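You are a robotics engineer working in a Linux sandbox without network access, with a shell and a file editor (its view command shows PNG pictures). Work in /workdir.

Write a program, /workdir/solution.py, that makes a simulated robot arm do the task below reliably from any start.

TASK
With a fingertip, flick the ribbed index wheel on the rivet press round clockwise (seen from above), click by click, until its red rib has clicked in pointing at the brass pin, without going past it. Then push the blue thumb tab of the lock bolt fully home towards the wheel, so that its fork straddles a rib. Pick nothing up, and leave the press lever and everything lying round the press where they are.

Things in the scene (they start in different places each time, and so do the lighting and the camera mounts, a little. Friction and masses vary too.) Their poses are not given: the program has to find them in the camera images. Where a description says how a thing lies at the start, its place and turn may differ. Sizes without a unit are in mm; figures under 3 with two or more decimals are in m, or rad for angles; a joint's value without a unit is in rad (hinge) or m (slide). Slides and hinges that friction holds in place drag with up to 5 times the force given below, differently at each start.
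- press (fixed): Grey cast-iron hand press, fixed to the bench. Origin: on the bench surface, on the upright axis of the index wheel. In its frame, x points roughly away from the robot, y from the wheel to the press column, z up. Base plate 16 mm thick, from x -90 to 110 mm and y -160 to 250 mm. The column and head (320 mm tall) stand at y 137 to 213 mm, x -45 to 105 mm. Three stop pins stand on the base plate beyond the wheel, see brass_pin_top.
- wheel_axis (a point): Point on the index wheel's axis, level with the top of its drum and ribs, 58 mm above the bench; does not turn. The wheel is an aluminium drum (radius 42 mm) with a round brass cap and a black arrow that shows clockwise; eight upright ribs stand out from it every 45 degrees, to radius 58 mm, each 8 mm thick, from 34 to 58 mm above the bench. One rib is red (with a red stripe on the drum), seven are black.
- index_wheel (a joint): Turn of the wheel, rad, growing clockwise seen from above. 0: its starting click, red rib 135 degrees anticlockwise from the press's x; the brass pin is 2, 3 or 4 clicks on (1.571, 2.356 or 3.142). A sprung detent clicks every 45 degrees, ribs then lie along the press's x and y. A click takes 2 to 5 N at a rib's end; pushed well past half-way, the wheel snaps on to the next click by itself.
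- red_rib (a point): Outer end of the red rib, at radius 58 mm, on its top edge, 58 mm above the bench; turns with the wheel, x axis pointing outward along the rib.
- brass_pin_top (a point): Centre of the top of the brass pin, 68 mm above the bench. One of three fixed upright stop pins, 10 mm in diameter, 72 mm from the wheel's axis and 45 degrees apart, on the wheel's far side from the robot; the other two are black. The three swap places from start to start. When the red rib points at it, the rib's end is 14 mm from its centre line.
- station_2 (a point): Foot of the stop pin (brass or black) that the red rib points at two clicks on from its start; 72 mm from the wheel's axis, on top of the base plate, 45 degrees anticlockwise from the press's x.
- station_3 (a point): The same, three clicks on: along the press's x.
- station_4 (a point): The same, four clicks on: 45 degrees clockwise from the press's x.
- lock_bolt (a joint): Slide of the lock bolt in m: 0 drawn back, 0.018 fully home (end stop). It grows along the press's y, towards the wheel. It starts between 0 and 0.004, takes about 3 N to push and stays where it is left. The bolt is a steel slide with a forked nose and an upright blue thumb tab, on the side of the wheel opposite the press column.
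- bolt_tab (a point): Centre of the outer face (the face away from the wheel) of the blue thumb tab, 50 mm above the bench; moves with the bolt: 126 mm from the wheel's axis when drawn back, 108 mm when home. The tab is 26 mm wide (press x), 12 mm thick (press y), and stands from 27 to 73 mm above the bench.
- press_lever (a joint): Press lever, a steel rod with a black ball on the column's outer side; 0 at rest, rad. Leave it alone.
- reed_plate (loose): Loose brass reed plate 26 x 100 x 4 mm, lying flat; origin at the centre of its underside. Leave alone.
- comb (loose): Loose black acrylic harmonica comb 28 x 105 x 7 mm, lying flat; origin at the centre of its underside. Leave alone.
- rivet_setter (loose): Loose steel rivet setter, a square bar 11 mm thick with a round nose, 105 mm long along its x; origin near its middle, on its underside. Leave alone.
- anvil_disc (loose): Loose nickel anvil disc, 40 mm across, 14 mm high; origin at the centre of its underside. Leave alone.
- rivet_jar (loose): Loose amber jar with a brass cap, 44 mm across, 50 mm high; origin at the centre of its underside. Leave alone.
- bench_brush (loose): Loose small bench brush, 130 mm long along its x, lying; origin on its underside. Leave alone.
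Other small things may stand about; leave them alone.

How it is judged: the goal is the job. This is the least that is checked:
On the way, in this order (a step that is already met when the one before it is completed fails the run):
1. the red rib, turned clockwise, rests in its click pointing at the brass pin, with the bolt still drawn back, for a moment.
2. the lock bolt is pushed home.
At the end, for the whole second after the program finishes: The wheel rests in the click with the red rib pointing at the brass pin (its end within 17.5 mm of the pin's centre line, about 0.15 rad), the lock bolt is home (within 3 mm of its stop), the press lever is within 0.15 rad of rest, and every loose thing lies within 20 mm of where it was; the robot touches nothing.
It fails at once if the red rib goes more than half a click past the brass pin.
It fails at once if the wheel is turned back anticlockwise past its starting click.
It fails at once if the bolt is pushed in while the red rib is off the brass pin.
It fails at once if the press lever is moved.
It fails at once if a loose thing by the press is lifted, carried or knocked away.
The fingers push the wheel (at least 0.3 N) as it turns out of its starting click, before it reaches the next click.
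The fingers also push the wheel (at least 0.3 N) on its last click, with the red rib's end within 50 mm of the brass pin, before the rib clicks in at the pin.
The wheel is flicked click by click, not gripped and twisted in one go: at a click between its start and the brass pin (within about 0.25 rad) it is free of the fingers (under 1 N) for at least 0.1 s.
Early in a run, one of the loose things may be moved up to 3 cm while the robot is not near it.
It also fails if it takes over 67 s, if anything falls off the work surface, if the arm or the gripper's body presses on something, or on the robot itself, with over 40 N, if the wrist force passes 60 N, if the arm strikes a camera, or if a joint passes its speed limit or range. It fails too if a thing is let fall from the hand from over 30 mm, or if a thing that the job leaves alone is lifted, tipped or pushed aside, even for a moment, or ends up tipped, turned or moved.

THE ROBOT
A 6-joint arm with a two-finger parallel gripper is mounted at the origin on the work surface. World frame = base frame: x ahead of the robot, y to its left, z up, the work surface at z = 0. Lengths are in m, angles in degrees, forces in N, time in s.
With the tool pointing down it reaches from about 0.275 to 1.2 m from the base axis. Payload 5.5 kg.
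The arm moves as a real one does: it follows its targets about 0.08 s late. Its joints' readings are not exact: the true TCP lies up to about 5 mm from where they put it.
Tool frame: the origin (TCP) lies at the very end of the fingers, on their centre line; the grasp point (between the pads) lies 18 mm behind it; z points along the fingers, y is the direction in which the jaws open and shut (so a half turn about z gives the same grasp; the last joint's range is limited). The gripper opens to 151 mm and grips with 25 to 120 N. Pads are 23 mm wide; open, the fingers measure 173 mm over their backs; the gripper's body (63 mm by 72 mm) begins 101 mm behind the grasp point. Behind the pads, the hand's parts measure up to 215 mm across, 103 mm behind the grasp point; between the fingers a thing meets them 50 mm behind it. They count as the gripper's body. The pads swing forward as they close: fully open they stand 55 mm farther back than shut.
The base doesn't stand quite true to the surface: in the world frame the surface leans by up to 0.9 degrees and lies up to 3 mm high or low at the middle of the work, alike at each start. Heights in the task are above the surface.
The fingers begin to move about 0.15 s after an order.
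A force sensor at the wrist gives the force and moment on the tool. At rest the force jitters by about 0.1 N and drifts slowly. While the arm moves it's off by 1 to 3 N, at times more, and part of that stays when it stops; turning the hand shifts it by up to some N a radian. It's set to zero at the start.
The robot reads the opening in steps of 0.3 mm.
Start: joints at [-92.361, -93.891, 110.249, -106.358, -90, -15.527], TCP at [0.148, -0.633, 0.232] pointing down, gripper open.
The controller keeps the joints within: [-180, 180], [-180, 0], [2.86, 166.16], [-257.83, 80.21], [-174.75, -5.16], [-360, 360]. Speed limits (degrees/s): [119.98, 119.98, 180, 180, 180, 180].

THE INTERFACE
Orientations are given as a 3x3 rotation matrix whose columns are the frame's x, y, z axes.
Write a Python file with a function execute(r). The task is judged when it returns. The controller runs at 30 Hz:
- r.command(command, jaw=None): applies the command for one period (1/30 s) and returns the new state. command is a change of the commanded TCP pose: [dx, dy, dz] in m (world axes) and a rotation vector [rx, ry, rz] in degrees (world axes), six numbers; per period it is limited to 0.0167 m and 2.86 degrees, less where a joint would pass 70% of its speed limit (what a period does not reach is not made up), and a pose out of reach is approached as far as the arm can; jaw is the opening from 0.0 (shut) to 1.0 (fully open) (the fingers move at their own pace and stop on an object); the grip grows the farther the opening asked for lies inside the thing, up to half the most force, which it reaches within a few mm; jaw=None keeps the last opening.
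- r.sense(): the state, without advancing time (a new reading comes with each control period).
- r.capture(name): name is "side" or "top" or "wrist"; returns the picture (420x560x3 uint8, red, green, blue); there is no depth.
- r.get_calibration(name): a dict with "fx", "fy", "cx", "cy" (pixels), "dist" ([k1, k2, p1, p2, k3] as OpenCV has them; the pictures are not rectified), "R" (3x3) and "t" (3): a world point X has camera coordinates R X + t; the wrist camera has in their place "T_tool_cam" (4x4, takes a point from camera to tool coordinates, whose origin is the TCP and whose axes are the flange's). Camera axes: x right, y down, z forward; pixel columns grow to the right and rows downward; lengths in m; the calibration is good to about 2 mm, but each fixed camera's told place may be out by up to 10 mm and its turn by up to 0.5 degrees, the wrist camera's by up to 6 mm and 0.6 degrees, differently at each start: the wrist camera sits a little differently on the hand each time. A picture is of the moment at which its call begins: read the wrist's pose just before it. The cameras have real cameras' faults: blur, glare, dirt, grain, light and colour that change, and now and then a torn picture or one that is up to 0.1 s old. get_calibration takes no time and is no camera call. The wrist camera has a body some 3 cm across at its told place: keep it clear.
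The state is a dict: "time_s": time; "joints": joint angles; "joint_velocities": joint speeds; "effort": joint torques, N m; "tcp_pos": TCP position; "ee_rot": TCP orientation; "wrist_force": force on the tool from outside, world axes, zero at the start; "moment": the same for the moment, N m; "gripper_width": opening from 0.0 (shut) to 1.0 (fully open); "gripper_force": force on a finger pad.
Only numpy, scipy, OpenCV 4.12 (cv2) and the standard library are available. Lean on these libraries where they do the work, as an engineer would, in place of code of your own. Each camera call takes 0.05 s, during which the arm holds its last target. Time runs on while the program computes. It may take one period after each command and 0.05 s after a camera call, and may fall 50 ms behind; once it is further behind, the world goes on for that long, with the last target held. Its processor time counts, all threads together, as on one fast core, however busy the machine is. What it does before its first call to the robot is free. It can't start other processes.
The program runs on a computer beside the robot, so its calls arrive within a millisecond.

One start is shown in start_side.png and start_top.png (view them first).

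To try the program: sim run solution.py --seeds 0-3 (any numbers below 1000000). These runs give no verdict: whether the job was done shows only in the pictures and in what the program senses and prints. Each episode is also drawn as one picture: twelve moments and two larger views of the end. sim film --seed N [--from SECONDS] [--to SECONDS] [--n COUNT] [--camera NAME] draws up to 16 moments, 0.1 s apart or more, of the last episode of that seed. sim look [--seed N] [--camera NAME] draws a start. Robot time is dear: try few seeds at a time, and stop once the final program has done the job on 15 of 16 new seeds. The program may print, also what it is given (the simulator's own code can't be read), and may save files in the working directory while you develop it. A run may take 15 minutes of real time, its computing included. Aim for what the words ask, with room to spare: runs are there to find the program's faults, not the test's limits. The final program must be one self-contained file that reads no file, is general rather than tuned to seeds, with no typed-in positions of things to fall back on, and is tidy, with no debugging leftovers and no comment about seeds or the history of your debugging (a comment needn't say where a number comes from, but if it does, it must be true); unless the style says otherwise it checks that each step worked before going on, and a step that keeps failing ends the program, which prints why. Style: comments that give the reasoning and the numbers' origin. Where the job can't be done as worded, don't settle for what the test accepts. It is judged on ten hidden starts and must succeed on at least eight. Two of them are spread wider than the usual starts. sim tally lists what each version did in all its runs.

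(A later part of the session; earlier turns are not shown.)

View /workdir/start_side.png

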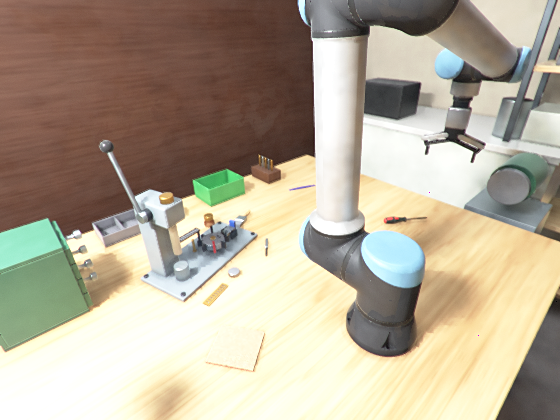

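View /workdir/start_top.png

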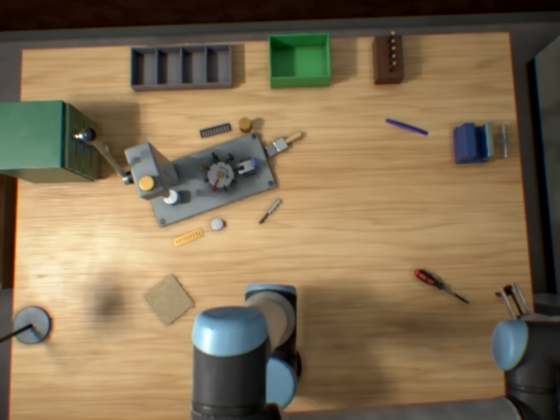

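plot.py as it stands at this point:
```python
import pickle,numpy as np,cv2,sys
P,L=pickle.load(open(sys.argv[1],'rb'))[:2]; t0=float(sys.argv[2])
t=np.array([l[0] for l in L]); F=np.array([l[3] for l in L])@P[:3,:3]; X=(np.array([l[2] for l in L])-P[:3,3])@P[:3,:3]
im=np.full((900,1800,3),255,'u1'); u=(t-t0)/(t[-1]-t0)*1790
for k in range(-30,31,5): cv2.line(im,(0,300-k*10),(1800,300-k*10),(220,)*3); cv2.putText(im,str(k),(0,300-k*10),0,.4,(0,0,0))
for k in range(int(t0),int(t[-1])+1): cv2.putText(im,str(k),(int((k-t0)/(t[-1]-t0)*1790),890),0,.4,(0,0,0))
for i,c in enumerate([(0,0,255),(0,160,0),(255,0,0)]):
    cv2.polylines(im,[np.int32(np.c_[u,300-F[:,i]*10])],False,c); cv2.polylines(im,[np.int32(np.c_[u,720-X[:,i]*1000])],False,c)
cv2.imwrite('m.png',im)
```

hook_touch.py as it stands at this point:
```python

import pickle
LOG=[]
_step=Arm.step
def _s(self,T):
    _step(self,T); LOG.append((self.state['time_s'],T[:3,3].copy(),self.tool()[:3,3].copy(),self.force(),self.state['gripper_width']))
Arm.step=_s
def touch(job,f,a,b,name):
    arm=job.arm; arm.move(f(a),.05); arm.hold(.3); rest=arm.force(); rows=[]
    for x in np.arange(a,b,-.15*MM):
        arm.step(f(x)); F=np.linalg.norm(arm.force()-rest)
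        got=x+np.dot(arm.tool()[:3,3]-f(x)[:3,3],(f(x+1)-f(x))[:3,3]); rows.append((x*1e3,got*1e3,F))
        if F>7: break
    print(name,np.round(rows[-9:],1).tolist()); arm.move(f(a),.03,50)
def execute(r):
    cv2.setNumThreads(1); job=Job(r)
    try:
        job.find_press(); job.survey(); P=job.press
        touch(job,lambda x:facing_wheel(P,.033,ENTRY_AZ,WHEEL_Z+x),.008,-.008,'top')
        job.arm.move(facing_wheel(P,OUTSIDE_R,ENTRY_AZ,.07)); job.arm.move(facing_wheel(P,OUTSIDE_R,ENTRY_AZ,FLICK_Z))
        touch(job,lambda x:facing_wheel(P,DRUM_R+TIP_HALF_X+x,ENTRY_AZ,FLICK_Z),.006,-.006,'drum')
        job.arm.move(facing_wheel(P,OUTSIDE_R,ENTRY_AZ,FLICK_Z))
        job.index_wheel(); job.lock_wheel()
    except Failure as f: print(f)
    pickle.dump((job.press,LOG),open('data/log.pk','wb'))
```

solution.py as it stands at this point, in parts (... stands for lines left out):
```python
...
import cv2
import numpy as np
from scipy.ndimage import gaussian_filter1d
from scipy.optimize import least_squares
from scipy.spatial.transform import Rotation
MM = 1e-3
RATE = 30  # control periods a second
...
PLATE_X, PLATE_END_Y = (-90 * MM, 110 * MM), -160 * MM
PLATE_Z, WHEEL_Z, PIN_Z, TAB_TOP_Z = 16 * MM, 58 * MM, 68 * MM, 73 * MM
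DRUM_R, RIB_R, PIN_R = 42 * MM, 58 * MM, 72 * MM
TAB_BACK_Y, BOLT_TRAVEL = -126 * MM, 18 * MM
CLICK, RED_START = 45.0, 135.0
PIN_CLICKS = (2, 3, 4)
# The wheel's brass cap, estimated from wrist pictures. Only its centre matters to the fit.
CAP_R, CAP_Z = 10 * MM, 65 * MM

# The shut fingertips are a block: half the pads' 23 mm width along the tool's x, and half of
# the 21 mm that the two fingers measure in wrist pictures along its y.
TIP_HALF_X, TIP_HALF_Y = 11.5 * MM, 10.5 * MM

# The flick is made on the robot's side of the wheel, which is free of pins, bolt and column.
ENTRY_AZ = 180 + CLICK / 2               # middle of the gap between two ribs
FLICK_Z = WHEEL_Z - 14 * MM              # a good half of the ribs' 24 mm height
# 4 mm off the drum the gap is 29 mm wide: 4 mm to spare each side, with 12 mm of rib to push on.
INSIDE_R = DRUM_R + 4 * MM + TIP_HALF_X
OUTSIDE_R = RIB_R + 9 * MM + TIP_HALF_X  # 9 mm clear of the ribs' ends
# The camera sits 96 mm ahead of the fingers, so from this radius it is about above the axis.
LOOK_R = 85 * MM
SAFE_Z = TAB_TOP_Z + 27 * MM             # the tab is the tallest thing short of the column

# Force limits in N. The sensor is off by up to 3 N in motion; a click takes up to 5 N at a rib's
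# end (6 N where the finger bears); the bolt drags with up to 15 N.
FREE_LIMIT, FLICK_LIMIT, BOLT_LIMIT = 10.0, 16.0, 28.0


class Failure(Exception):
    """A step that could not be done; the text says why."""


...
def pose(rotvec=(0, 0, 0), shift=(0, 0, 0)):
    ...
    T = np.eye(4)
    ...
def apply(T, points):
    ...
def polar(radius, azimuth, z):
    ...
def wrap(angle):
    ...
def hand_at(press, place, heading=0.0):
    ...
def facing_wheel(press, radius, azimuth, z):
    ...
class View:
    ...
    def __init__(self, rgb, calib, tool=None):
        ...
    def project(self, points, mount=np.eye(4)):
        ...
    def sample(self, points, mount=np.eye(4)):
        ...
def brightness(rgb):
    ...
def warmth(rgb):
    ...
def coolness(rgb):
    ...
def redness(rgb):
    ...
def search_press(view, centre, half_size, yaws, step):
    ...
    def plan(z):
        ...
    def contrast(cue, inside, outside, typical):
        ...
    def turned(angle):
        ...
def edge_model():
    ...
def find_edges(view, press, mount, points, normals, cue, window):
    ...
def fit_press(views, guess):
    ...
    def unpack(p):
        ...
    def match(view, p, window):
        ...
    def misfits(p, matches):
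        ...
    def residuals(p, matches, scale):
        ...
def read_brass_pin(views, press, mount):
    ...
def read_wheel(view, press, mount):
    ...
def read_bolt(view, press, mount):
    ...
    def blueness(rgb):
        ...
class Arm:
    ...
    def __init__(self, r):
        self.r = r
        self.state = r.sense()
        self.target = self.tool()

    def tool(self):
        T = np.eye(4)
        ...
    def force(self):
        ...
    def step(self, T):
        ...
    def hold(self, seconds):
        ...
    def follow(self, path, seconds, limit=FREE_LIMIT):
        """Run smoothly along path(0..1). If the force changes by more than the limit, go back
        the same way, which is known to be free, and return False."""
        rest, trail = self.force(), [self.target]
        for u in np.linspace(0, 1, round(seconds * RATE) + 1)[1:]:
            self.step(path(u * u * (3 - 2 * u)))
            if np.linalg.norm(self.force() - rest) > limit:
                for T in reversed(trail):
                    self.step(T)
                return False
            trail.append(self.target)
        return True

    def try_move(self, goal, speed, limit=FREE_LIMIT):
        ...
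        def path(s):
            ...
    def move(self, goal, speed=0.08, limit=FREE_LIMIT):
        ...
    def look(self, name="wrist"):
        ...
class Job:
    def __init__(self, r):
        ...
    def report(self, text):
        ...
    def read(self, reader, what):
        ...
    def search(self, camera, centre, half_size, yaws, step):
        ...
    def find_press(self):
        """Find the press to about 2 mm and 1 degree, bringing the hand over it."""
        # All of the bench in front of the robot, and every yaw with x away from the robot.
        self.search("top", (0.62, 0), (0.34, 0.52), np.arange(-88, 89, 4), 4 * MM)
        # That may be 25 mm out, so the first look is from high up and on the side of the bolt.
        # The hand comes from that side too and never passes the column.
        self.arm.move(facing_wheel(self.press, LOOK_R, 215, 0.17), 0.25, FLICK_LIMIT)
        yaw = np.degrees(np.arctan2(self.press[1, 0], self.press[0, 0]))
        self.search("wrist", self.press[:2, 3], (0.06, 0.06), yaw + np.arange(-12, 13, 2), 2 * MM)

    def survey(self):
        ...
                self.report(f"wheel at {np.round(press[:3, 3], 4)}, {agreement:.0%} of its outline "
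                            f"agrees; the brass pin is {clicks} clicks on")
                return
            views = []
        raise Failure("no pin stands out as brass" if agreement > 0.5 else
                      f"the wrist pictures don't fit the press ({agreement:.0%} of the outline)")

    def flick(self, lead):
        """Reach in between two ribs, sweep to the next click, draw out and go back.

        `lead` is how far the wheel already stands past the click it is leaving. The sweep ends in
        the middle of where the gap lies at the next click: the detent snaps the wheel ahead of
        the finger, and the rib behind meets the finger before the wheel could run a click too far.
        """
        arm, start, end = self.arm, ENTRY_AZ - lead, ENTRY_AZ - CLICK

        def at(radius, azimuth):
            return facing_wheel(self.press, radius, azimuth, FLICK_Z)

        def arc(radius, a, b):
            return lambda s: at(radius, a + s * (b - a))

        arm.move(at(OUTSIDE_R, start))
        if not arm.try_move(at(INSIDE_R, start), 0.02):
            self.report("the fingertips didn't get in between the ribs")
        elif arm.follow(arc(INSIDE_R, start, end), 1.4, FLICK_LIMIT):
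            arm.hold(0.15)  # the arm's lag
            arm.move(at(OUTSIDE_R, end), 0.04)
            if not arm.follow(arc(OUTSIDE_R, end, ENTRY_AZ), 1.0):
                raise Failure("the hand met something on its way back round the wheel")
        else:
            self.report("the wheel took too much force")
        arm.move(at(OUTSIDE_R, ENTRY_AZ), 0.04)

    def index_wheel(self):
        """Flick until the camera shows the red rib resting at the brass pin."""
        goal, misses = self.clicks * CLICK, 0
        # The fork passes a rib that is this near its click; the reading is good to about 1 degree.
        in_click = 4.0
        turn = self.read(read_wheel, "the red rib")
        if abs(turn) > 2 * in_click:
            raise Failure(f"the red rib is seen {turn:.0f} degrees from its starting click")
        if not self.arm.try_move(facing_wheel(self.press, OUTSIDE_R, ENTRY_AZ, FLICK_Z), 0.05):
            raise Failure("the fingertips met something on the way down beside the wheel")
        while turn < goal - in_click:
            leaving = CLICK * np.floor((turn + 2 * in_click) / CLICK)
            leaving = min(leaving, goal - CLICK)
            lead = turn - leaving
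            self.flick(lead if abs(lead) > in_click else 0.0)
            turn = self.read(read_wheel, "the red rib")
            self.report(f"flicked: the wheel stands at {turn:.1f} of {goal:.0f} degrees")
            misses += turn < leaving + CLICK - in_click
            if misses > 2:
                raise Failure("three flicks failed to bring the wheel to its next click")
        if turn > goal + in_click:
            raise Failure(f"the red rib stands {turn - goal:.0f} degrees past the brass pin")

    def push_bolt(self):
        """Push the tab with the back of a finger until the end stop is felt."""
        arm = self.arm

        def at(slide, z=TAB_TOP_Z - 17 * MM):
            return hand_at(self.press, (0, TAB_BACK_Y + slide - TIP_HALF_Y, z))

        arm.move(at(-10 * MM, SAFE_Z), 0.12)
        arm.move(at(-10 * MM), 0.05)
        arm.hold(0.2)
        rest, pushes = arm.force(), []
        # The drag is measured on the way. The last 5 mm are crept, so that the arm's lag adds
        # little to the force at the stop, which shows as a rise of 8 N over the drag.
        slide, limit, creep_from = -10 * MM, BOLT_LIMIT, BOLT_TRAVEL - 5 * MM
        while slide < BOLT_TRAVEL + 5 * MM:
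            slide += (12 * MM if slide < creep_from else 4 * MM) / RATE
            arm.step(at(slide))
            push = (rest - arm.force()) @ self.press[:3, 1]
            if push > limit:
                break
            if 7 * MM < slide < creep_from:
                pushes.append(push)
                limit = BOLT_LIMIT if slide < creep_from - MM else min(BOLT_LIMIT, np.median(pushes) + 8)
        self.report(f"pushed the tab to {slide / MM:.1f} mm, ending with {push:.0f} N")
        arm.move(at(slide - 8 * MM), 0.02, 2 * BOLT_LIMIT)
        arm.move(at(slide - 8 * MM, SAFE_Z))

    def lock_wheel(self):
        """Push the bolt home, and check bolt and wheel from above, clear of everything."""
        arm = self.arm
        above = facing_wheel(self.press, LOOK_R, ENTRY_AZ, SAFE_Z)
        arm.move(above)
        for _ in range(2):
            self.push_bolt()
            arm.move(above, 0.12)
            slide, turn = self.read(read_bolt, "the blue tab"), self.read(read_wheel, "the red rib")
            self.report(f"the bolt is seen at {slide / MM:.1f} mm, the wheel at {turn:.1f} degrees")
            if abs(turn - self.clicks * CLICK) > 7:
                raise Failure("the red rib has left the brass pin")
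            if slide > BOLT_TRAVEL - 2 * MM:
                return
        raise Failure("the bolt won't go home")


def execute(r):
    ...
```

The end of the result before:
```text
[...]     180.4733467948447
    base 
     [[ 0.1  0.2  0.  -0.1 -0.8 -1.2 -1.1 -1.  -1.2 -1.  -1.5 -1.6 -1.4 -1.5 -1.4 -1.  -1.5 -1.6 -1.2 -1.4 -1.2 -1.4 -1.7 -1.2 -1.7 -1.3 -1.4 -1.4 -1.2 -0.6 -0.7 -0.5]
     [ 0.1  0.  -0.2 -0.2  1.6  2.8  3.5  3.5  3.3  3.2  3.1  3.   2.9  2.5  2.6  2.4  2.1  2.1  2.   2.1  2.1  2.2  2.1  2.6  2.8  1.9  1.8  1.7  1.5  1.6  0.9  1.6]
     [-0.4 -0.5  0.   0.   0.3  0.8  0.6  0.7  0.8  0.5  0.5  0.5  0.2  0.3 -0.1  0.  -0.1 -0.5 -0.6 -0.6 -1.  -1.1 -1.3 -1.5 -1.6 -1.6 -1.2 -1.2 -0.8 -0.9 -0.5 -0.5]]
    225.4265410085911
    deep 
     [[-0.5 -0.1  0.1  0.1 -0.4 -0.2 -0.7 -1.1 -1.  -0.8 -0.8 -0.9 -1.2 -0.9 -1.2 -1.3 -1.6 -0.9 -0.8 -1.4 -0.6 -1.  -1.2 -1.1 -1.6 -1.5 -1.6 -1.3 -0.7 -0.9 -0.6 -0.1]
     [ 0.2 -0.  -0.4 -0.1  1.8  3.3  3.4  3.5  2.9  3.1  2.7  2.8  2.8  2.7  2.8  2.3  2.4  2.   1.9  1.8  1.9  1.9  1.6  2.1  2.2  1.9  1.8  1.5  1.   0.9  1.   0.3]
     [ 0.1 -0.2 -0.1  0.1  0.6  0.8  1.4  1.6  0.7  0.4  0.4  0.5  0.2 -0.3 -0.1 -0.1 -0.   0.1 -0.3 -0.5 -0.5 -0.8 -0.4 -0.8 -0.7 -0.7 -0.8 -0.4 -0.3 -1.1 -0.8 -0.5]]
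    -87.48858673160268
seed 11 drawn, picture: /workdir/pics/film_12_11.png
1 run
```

```bash
cd /workdir; sed -i "s/for name,dr,z,hd in .*/for name,dr,z,hd in [('shallow',0,53*MM,0),('shallow',0,53*MM,0),('base',0,FLICK_Z,0),('shallow',0,53*MM,0)]:/; s/F.T\[:,8:40\]/F.T[1,8:40]/" hook_var.py; cat solution.py hook_var.py > probe5.py; sim run probe5.py --seeds 11
python3 -c "
import pickle,cv2,numpy as np
d=pickle.load(open('data/S14.pk','rb'))[1]+pickle.load(open('data/S9.pk','rb'))[1]
I=[cv2.resize(((np.mean(o[0],0)[70:200,225:355,::-1]/255)**.45*255).astype('u1'),None,fx=4,fy=4,interpolation=cv2.INTER_CUBIC) for o in d]
cv2.imwrite('m.png',np.vstack([np.hstack(I[1:4]),np.hstack(I[5:])]))"
```

View /workdir/m.png

```text
seed 11: ran (31.77 s, 0.73 s of it while the program computed)
  peaks (forces smoothed over 0.04 s; joint_speed as a share of its limit): {'wrist_N': 24.92, 'joint_speed': 0.48}
  printed:
     10.6 s  wheel at [ 0.6  0.  -0. ], 100% of its outline agrees; the brass pin is 4 clicks on
    shallow 
     [ 0.3  0.4  0.2  0.2  2.   3.3  4.7  6.4  7.9  9.6 11.4 13.1 15.  17.1 19.4 20.9 23.2 25.   1.9  5.   1.6  2.7  2.   2.6  2.6  2.   1.8  1.4  1.9  1.6  1.4  1. ]
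    44.35642695278358
    shallow 
     [0.3 0.4 0.  0.1 1.6 2.6 3.8 3.2 3.9 3.3 3.2 2.9 2.9 2.9 2.9 2.4 2.4 2.6 2.6 2.4 2.1 2.2 2.4 2.9 2.2 1.6 2.  1.7 1.3 1.2 1.4 0.7]
    89.34056948535735
    base 
     [ 0.  -0.1  0.   0.4  2.3  3.6  3.9  3.6  3.4  3.3  3.1  3.3  3.2  3.2  2.8  3.   2.6  2.5  2.5  2.8  2.4  1.9  1.9  2.6  2.7  2.4  1.6  1.4  1.7  1.1  1.5  0.6]
    134.69215203211107
    shallow 
     [0.2 0.3 0.2 0.6 1.9 2.8 4.1 3.3 3.5 3.1 2.9 2.9 3.1 2.9 3.  3.7 3.2 2.5 2.6 2.2 2.  2.4 2.2 2.4 2.9 2.1 1.2 1.1 1.3 1.4 0.9 0.6]
    180.01913419289434
seed 11 drawn, picture: /workdir/pics/film_13_11.png
1 run
```

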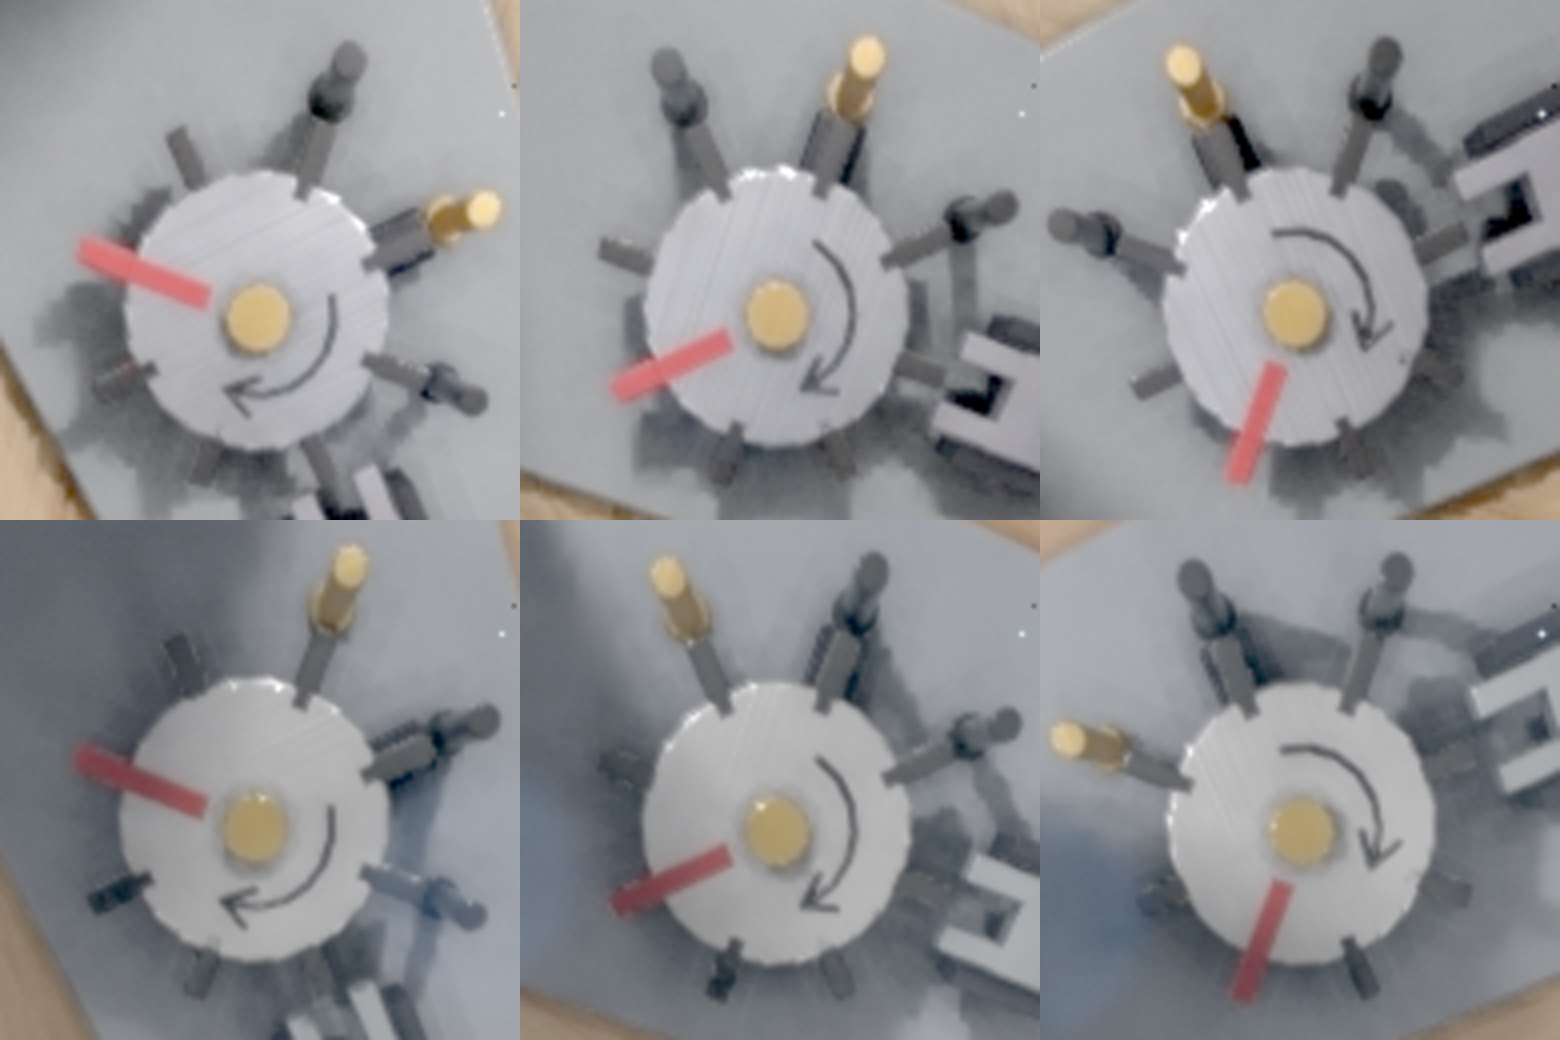

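```bash
cd /workdir; python3 - <<'E'
s=open('solution.py').read()
def rep(a,b):
    global s
    assert s.count(a)==1,a
    s=s.replace(a,b)
rep('''# The shut fingertips are a block: half the pads' 23 mm width along the tool's x, and half of
# the 21 mm that the two fingers measure in wrist pictures along its y.
TIP_HALF_X, TIP_HALF_Y = 11.5 * MM, 10.5 * MM''','''# The shut fingertips are a block: half the pads' 23 mm width along the tool's x, and half of
# the 20 mm that the two fingers measure together along its y (from where they meet a rib).
TIP_HALF_X, TIP_HALF_Y = 11.5 * MM, 10 * MM''')
rep('''OUTSIDE_R = RIB_R + 9 * MM + TIP_HALF_X  # 9 mm clear of the ribs' ends
''','''OUTSIDE_R = RIB_R + 9 * MM + TIP_HALF_X  # 9 mm clear of the ribs' ends
PLAY = 5.5                               # sweep from the gap's middle to touching a rib, measured
# The fork's slot is about 13 mm wide in the pictures, so it takes an 8 mm rib this far off its click.
IN_CLICK = 2.5
''')
rep('''# Force limits in N. The sensor is off by up to 3 N in motion; a click takes up to 5 N at a rib's
# end (6 N where the finger bears); the bolt drags with up to 15 N.
FREE_LIMIT, FLICK_LIMIT, BOLT_LIMIT = 10.0, 16.0, 28.0''','''# Forces in N. In free motion the sensor is off by 3 N or so, and by more on the long, fast move.
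FREE_LIMIT, TRAVEL_LIMIT = 10.0, 16.0
# A click takes under 6 N, but the wheel can stick at rest and was measured to break free at about
# 25 N. The hand gives 1 mm per 3.3 N sideways, so at the speeds used the force runs on by less
# than 10 N after the guard trips, and stays under the wrist's 60 N.
PUSH_LIMIT = 45.0
STOP_RISE = 8.0  # a rise this far over the bolt's drag is its end stop''')
rep("0.25, FLICK_LIMIT)","0.25, TRAVEL_LIMIT)")
rep('''        self.target = self.tool()

''','''        self.target = self.tool()
        self.peak = 0.0  # greatest change of force in the last move

''')
rep('''        rest, trail = self.force(), [self.target]
''','''        rest, trail, self.peak = self.force(), [self.target], 0.0
''')
rep('''            if np.linalg.norm(self.force() - rest) > limit:
''','''            self.peak = max(self.peak, np.linalg.norm(self.force() - rest))
            if self.peak > limit:
''')
a=s.index("    def flick(self"); b=s.index("    def lock_wheel")
s=s[:a]+'''    def flick(self, lead):
        """Reach in between two ribs, sweep to the next click, draw out and go back.

        `lead` is how far the wheel already stands past the click it is leaving. Past half-way the
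        detent snaps the wheel ahead of the finger. The sweep ends in the middle of where the gap
        lies at the next click, so the rib behind would meet the finger before the wheel could
        run on, even when it breaks free with a jerk.
        """
        arm, start, end = self.arm, ENTRY_AZ - lead, ENTRY_AZ - CLICK
        if lead > CLICK / 2:
            end -= PLAY  # the detent has left it short, so the finger takes it all the way

        def at(radius, azimuth):
            return facing_wheel(self.press, radius, azimuth, FLICK_Z)

        def arc(radius, a, b):
            return lambda s: at(radius, a + s * (b - a))

        if lead:
            arm.move(at(OUTSIDE_R, start))
        if not arm.try_move(at(INSIDE_R, start), 0.02):
            self.report("the fingertips didn't get in between the ribs")
        elif arm.follow(arc(INSIDE_R, start, end), 1.8, PUSH_LIMIT):
            self.report(f"flicked, with at most {arm.peak:.0f} N")
            arm.hold(0.15)  # the arm's lag
            arm.move(at(OUTSIDE_R, end), 0.04)
            if not arm.follow(arc(OUTSIDE_R, end, ENTRY_AZ), 1.0):
                raise Failure("the hand met something on its way back round the wheel")
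            return
        else:
            self.report(f"the wheel didn't give at {PUSH_LIMIT:.0f} N")
            arm.move(at(OUTSIDE_R, start), 0.02)
        arm.move(at(OUTSIDE_R, ENTRY_AZ))

    def index_wheel(self):
        """Flick until the camera shows the red rib resting at the brass pin."""
        goal, misses = self.clicks * CLICK, 0
        turn = self.read(read_wheel, "the red rib")
        if abs(turn) > CLICK / 4:
            raise Failure(f"the red rib is seen {turn:.0f} degrees from its starting click")
        self.arm.move(facing_wheel(self.press, OUTSIDE_R, ENTRY_AZ, FLICK_Z), 0.05)
        while turn < goal - IN_CLICK:
            # A wheel a little short of a click on the way simply goes on to the one after.
            leaving = min(CLICK * np.floor(turn / CLICK + 0.25), goal - CLICK)
            self.flick(turn - leaving if abs(turn - leaving) > IN_CLICK else 0.0)
            turn = self.read(read_wheel, "the red rib")
            self.report(f"the wheel stands at {turn:.1f} of {goal:.0f} degrees")
            misses += turn < leaving + CLICK - IN_CLICK
            if misses > 2 and turn < goal - IN_CLICK:
                raise Failure("three flicks failed to bring the wheel to its next click")
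        if turn > goal + 2 * IN_CLICK:
            raise Failure(f"the red rib stands {turn - goal:.0f} degrees past the brass pin")

    def push_bolt(self):
        """Push the tab with the back of a finger until the end stop is felt."""
        arm = self.arm

        def at(slide, z=TAB_TOP_Z - 17 * MM):
            """The finger's back where the tab's face is at this slide, well above the plate."""
            return hand_at(self.press, (0, TAB_BACK_Y + slide - TIP_HALF_Y, z))

        behind = -10 * MM
        arm.move(at(behind, SAFE_Z), 0.12)
        arm.move(at(behind), 0.05)
        arm.hold(0.2)
        rest, drags = arm.force(), []
        # The hand's flex under 15 N of drag and the rise at the stop takes up 7 mm, so the target
        # may run up to 12 mm past home. At 12 mm/s the force grows by about 1 N a period.
        for slide in np.arange(behind, BOLT_TRAVEL + 12 * MM, 12 * MM / RATE):
            arm.step(at(slide))
            push = (rest - arm.force()) @ self.press[:3, 1]
            if BOLT_TRAVEL / 2 < slide <= BOLT_TRAVEL:
                drags.append(push)
            if push > PUSH_LIMIT or (slide > BOLT_TRAVEL and push > np.median(drags) + STOP_RISE):
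                break
        self.report(f"pushed the tab to {slide / MM:.1f} mm, ending with {push:.0f} N")
        # Back off until the flex is out, so that the finger doesn't rub on the way up. The guard
        # must let the pushing force fall away.
        clear = slide - (max(push, 0) / 3.3 + 6) * MM
        arm.move(at(clear), 0.02, abs(push) + FREE_LIMIT)
        arm.move(at(clear, SAFE_Z))

'''+s[b:]
rep('''self.clicks * CLICK) > 7:''','''self.clicks * CLICK) > 2 * IN_CLICK:''')
open('solution.py','w').write(s)
E
cat > hook_log.py <<'E'

import pickle
LOG=[];VIEWS=[]
_step=Arm.step
def _s(self,T):
    _step(self,T); LOG.append((self.state['time_s'],T[:3,3].copy(),self.tool()[:3,3].copy(),self.force()))
Arm.step=_s
_look=Arm.look
def _l(self,name='wrist'):
    v=_look(self,name); VIEWS.append((v.rgb.astype('u1'),v.calib,v.tool)); return v
Arm.look=_l
_init=Job.__init__
JOB=[]
def _i(self,r): _init(self,r); JOB.append(self)
Job.__init__=_i
_ex=execute
def execute(r):
    _ex(r); j=JOB[0]
    pickle.dump((j.press,LOG,j.mount,VIEWS),open('data/log.pk','wb'))
E
cat solution.py hook_log.py > dev.py; for s in 11 2 14; do sim run dev.py --seeds $s; mv data/log.pk data/L$s.pk; done; python3 plot.py data/L11.pk 10
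```

View /workdir/m.png

```text
seed 11: ran (42.35 s, 0.73 s of it while the program computed)
  peaks (forces smoothed over 0.04 s; joint_speed as a share of its limit): {'wrist_N': 27.48, 'joint_speed': 0.43}
  printed:
     10.6 s  wheel at [ 0.5543  0.0011 -0.0046], 100% of its outline agrees; the brass pin is 4 clicks on
     15.3 s  flicked, with at most 27 N
     17.3 s  the wheel stands at 44.3 of 180 degrees
     20.3 s  flicked, with at most 22 N
     22.3 s  the wheel stands at 89.3 of 180 degrees
     25.3 s  flicked, with at most 13 N
     27.3 s  the wheel stands at 134.6 of 180 degrees
     30.3 s  flicked, with at most 19 N
     32.3 s  the wheel stands at 179.8 of 180 degrees
     38.0 s  pushed the tab to 21.2 mm, ending with 22 N
     40.9 s  the bolt is seen at 20.0 mm, the wheel at 180.1 degrees
     40.9 s  done: the red rib is locked at the brass pin
seed 11 drawn, picture: /workdir/pics/film_14_11.png
1 run
seed 2: ran (35.6 s, 0.4 s of it while the program computed)
  peaks (forces smoothed over 0.04 s; joint_speed as a share of its limit): {'wrist_N': 26.25, 'joint_speed': 0.44}
  printed:
      8.8 s  wheel at [ 0.455  -0.1723 -0.0018], 84% of its outline agrees; the brass pin is 3 clicks on
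     13.6 s  flicked, with at most 29 N
     15.6 s  the wheel stands at 44.6 of 135 degrees
     18.6 s  flicked, with at most 5 N
     20.5 s  the wheel stands at 89.4 of 135 degrees
     23.6 s  flicked, with at most 4 N
     25.5 s  the wheel stands at 134.2 of 135 degrees
     31.2 s  pushed the tab to 21.6 mm, ending with 19 N
     34.1 s  the bolt is seen at 20.5 mm, the wheel at 134.3 degrees
     34.1 s  done: the red rib is locked at the brass pin
seed 2 drawn, picture: /workdir/pics/film_15_2.png
1 run
seed 14: ran (36.73 s, 0.42 s of it while the program computed)
  peaks (forces smoothed over 0.04 s; joint_speed as a share of its limit): {'wrist_N': 34.54, 'joint_speed': 0.4}
  printed:
     10.1 s  wheel at [ 0.6099  0.0719 -0.005 ], 95% of its outline agrees; the brass pin is 3 clicks on
     14.8 s  flicked, with at most 29 N
     16.8 s  the wheel stands at 45.3 of 135 degrees
     19.8 s  flicked, with at most 5 N
     21.8 s  the wheel stands at 89.9 of 135 degrees
     24.7 s  flicked, with at most 5 N
     26.7 s  the wheel stands at 135.2 of 135 degrees
     32.3 s  pushed the tab to 20.4 mm, ending with 22 N
     35.3 s  the bolt is seen at 18.5 mm, the wheel at 135.0 degrees
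     35.3 s  done: the red rib is locked at the brass pin
seed 14 drawn, picture: /workdir/pics/film_16_14.png
1 run
```

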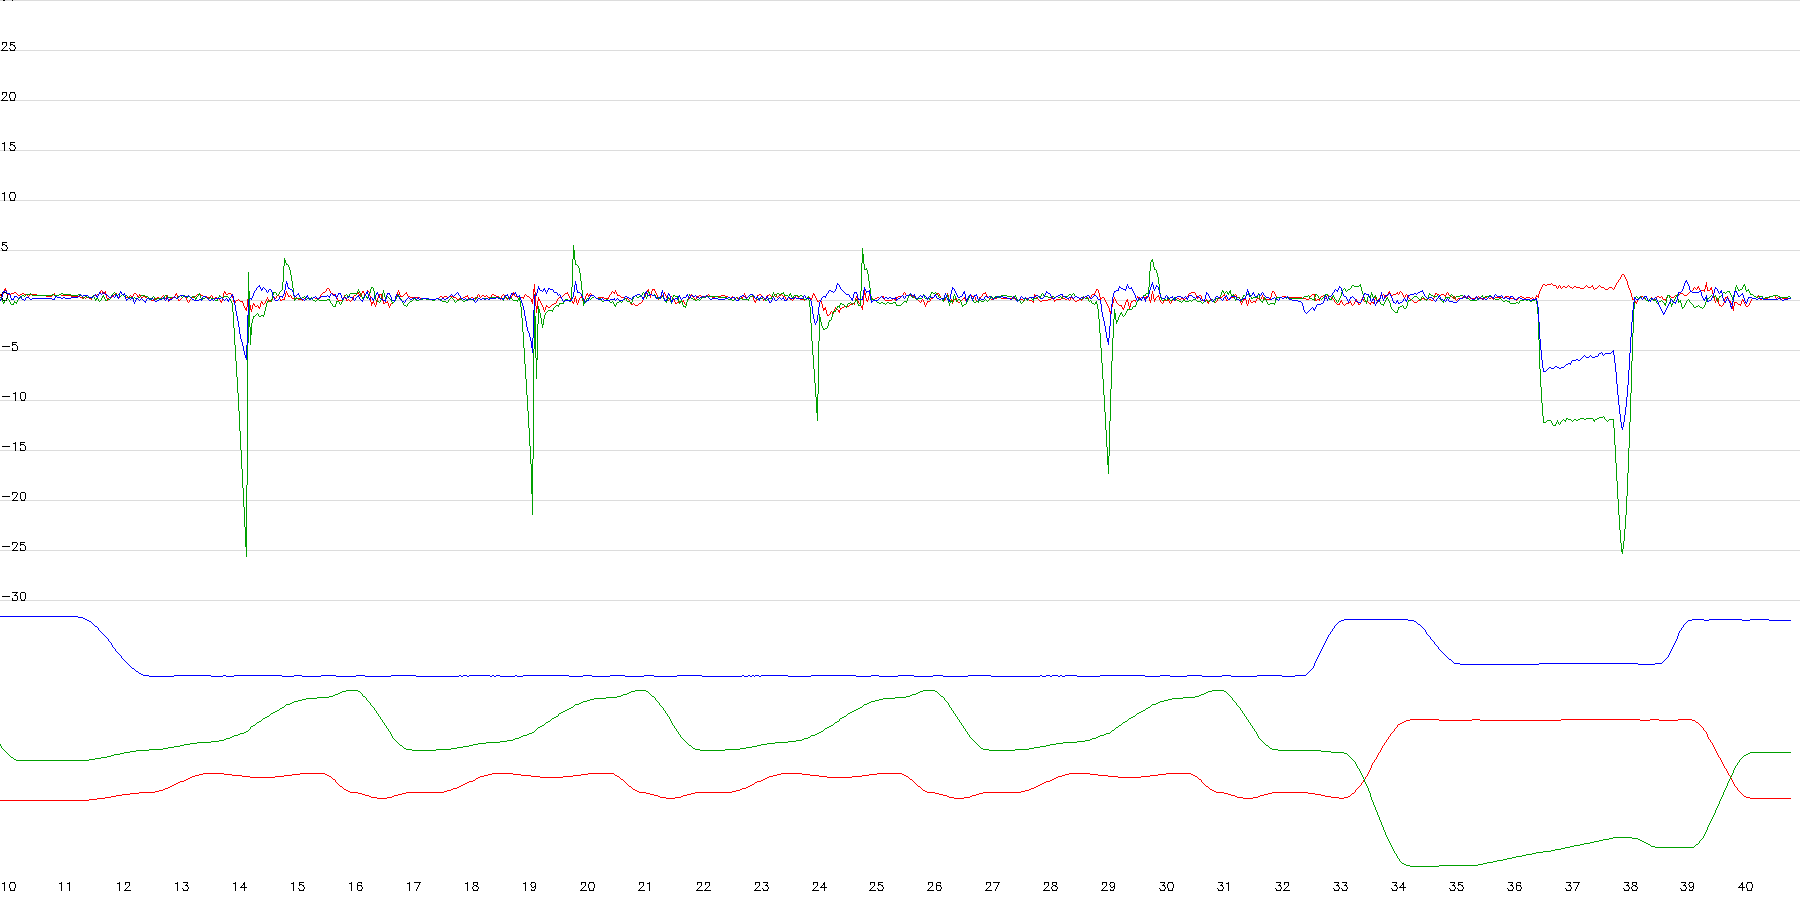

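```bash
cd /workdir; cat > t_bolt.py <<'E'
from solution import *
import pickle
np.set_printoptions(precision=1,suppress=True,linewidth=200)
T=[]
def rd(v,P,M,cue):
    pts=np.column_stack([np.linspace(-8e-3,8e-3,9),np.full(9,TAB_BACK_Y+9e-3),np.full(9,TAB_TOP_Z)])
    f,g=find_edges(v,P,M,pts,np.tile((0,-1.,0),(9,1)),cue,15e-3); return (np.median(f[g,1])-TAB_BACK_Y)*1e3
def lin(c):
    b=c[...,2]-c[...,0]; return b/b.max(1,keepdims=True)
def lin2(c):
    b=c[...,2]-c[...,:2].max(-1); return np.maximum(b,0)/b.max(1,keepdims=True)
cues=[coolness,lin,lin2]
for s in (11,2,14):
    P,L,M,V=pickle.load(open(f'data/L{s}.pk','rb'))
    V=[View(*v) for v in V]
    for v in (V[5],V[-2]):
        print(s,np.array([read_bolt(v,P,M)*1e3]+[rd(v,P,M,c) for c in cues]))
        gy,gx=np.meshgrid(np.arange(-30,-170,-.25)*MM,np.arange(30,-30,-.25)*MM)
        im=((v.sample(apply(P,np.dstack([gx,gy,gx*0+TAB_TOP_Z])),M)[...,::-1]/255)**.6*255).astype('u1').copy()
        for y in (108,126): cv2.line(im,((y-30)*4,0),((y-30)*4,60),(0,0,255))
        T.append(im)
    t=np.array([l[0] for l in L]); y=(np.array([l[1] for l in L])-P[:3,3])@P[:3,1]; F=np.array([l[3] for l in L])@P[:3,:3]
    k=np.nonzero((y<-.1)&(abs(F[:,1])>2.5))[0]; print(' slide',(y[k]+.136)[[*range(5),*range(-16,-6)]]*1e3,'\n F',F[k,1][[*range(5),*range(-16,-6)]],F[k,2].min())
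for s in (8,39,9):
    P,d=pickle.load(open(f'data/S{s}.pk','rb')); V=[View(np.median(o[0],0),o[1],o[2]) for o in d]; P,M,_=fit_press(V,P); v=V[2]
    print(s,np.array([read_bolt(v,P,M)*1e3]+[rd(v,P,M,c) for c in cues]))
cv2.imwrite('m.png',np.vstack([np.hstack(T[i:i+2]) for i in (0,2,4)]))
E
python3 t_bolt.py
```

View /workdir/m.png

View /workdir/pics/film_16_14.png

```text
Traceback (most recent call last):
  File "/workdir/t_bolt.py", line 17, in <module>
    print(s,np.array([read_bolt(v,P,M)*1e3]+[rd(v,P,M,c) for c in cues]))
                      ~~~~~~~~~~~~~~~~^~~~
TypeError: unsupported operand type(s) for *: 'NoneType' and 'float'
```

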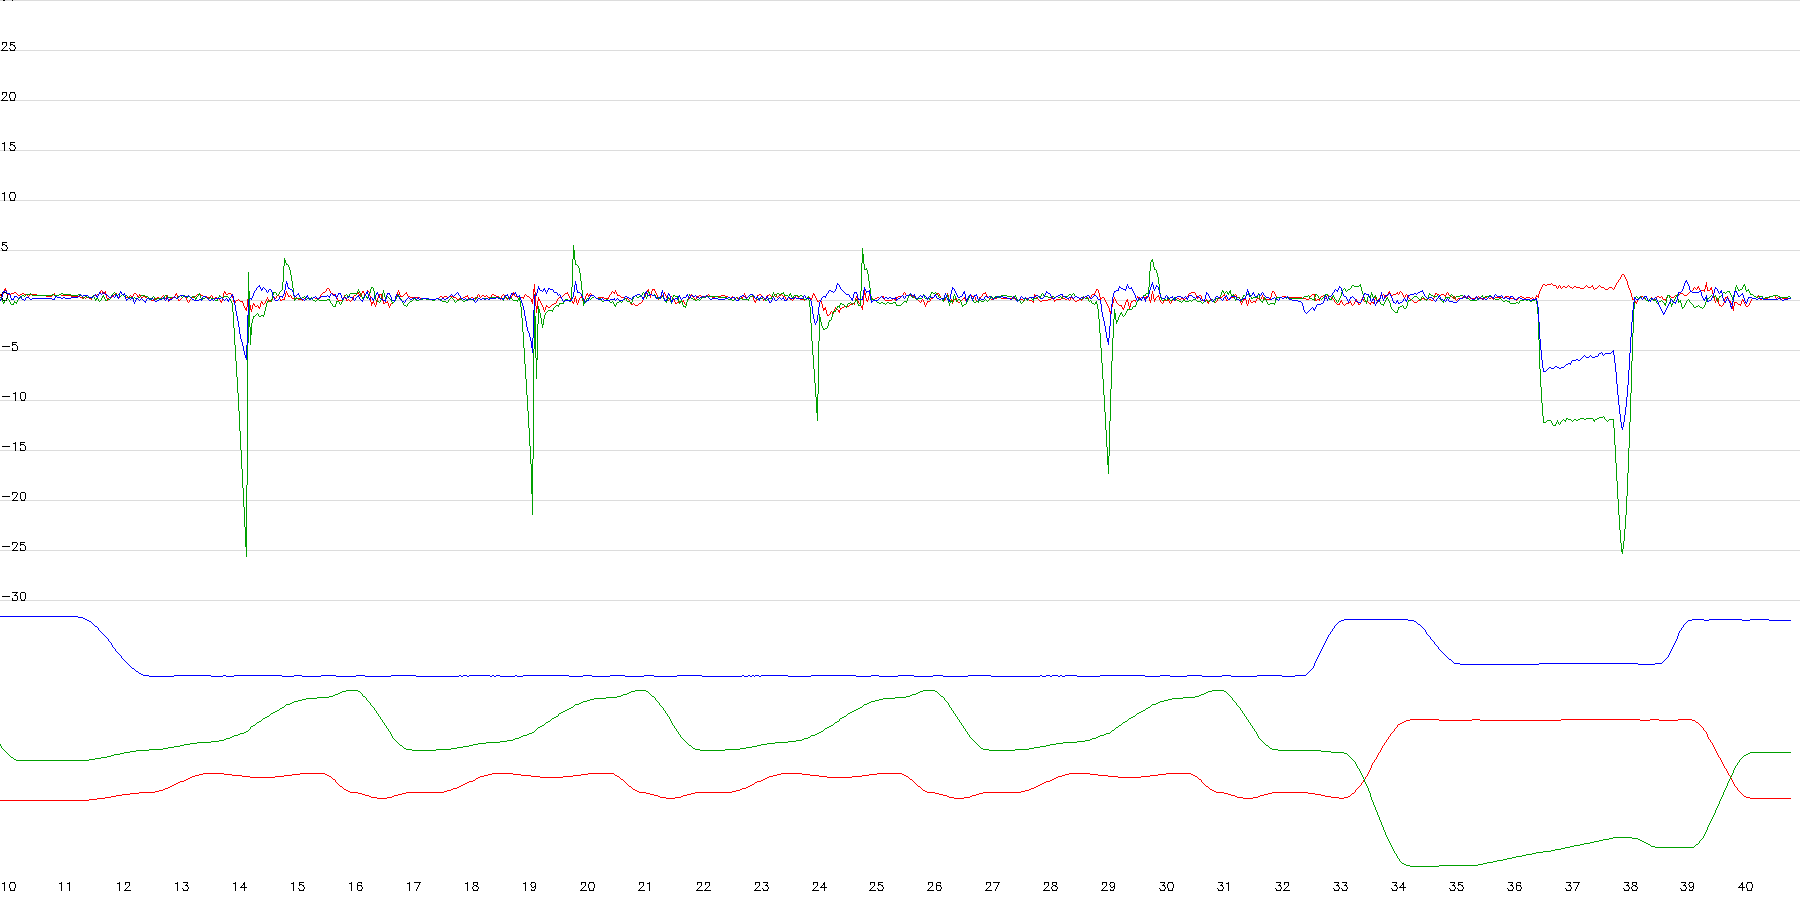

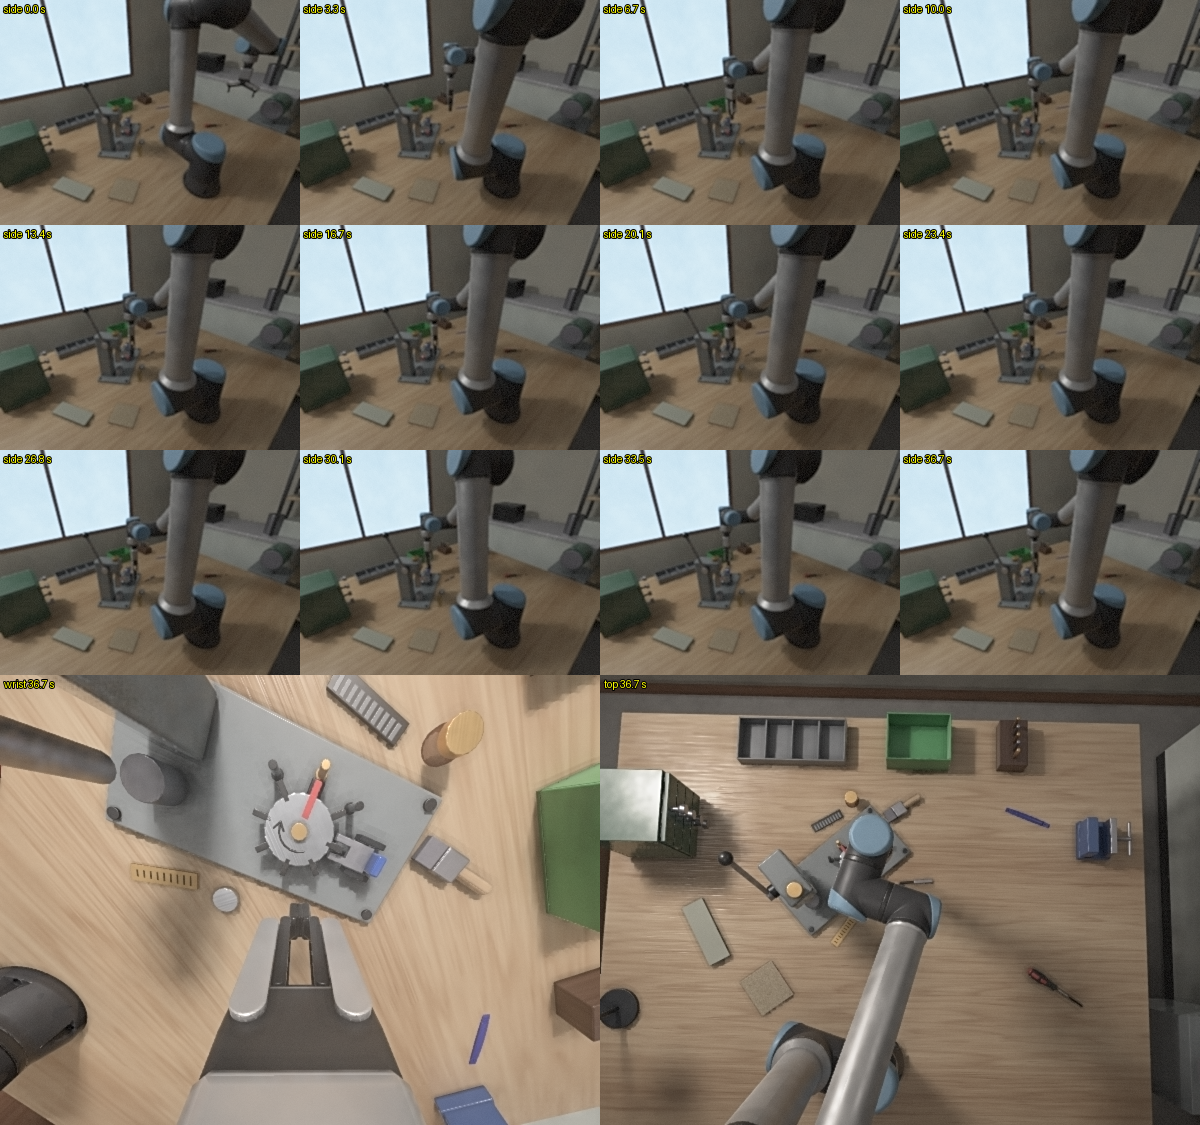

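```bash
cd /workdir; sed -i 's/for v in (V\[5\],V\[-2\])/for v in ([v for v in V if v.tool is not None][4],V[-2])/' t_bolt.py; python3 t_bolt.py
```

View /workdir/m.png

```text
11 [5.8 4.7 5.  5. ]
11 [20.  19.  19.2 19.2]
 slide [ 4.8  5.2  5.6  6.   6.4 18.  18.4 18.8 19.2 19.6 20.  20.4 20.8 21.2 21.1] 
 F [ -5.9  -9.6 -12.2 -12.2 -12.  -11.6 -12.  -12.1 -11.9 -12.  -12.  -15.4 -19.1 -22.4 -24.9] -12.922371988571406
2 [5.3 4.2 4.  4.7]
2 [20.5 19.7 19.7 20.5]
 slide [ 4.   4.4  4.8  5.2  5.6 18.  18.4 18.8 19.2 19.6 20.  20.4 20.8 21.2 21.6] 
 F [ -4.9  -8.9  -9.6  -9.7  -9.6  -9.4  -9.6  -9.2  -9.4  -9.2  -9.2  -9.3 -12.1 -16.1 -19.4] -2.075296921237999
14 [3.  1.7 1.7 1.7]
14 [18.5 17.5 17.7 17.7]
 slide [ 3.2  3.6  4.   4.4  4.8 17.2 17.6 18.  18.4 18.8 19.2 19.6 20.  20.4 20.3] 
 F [ -5.   -9.4 -12.6 -12.3 -12.4 -12.2 -12.1 -12.1 -12.1 -12.3 -12.4 -12.5 -18.9 -22.3 -25.2] -24.506285335943367
8 [2.  1.  1.7 1.7]
39 [ 1.5 -0.8  0.8  1.3]
9 [2.  1.3 0.8 1. ]
```

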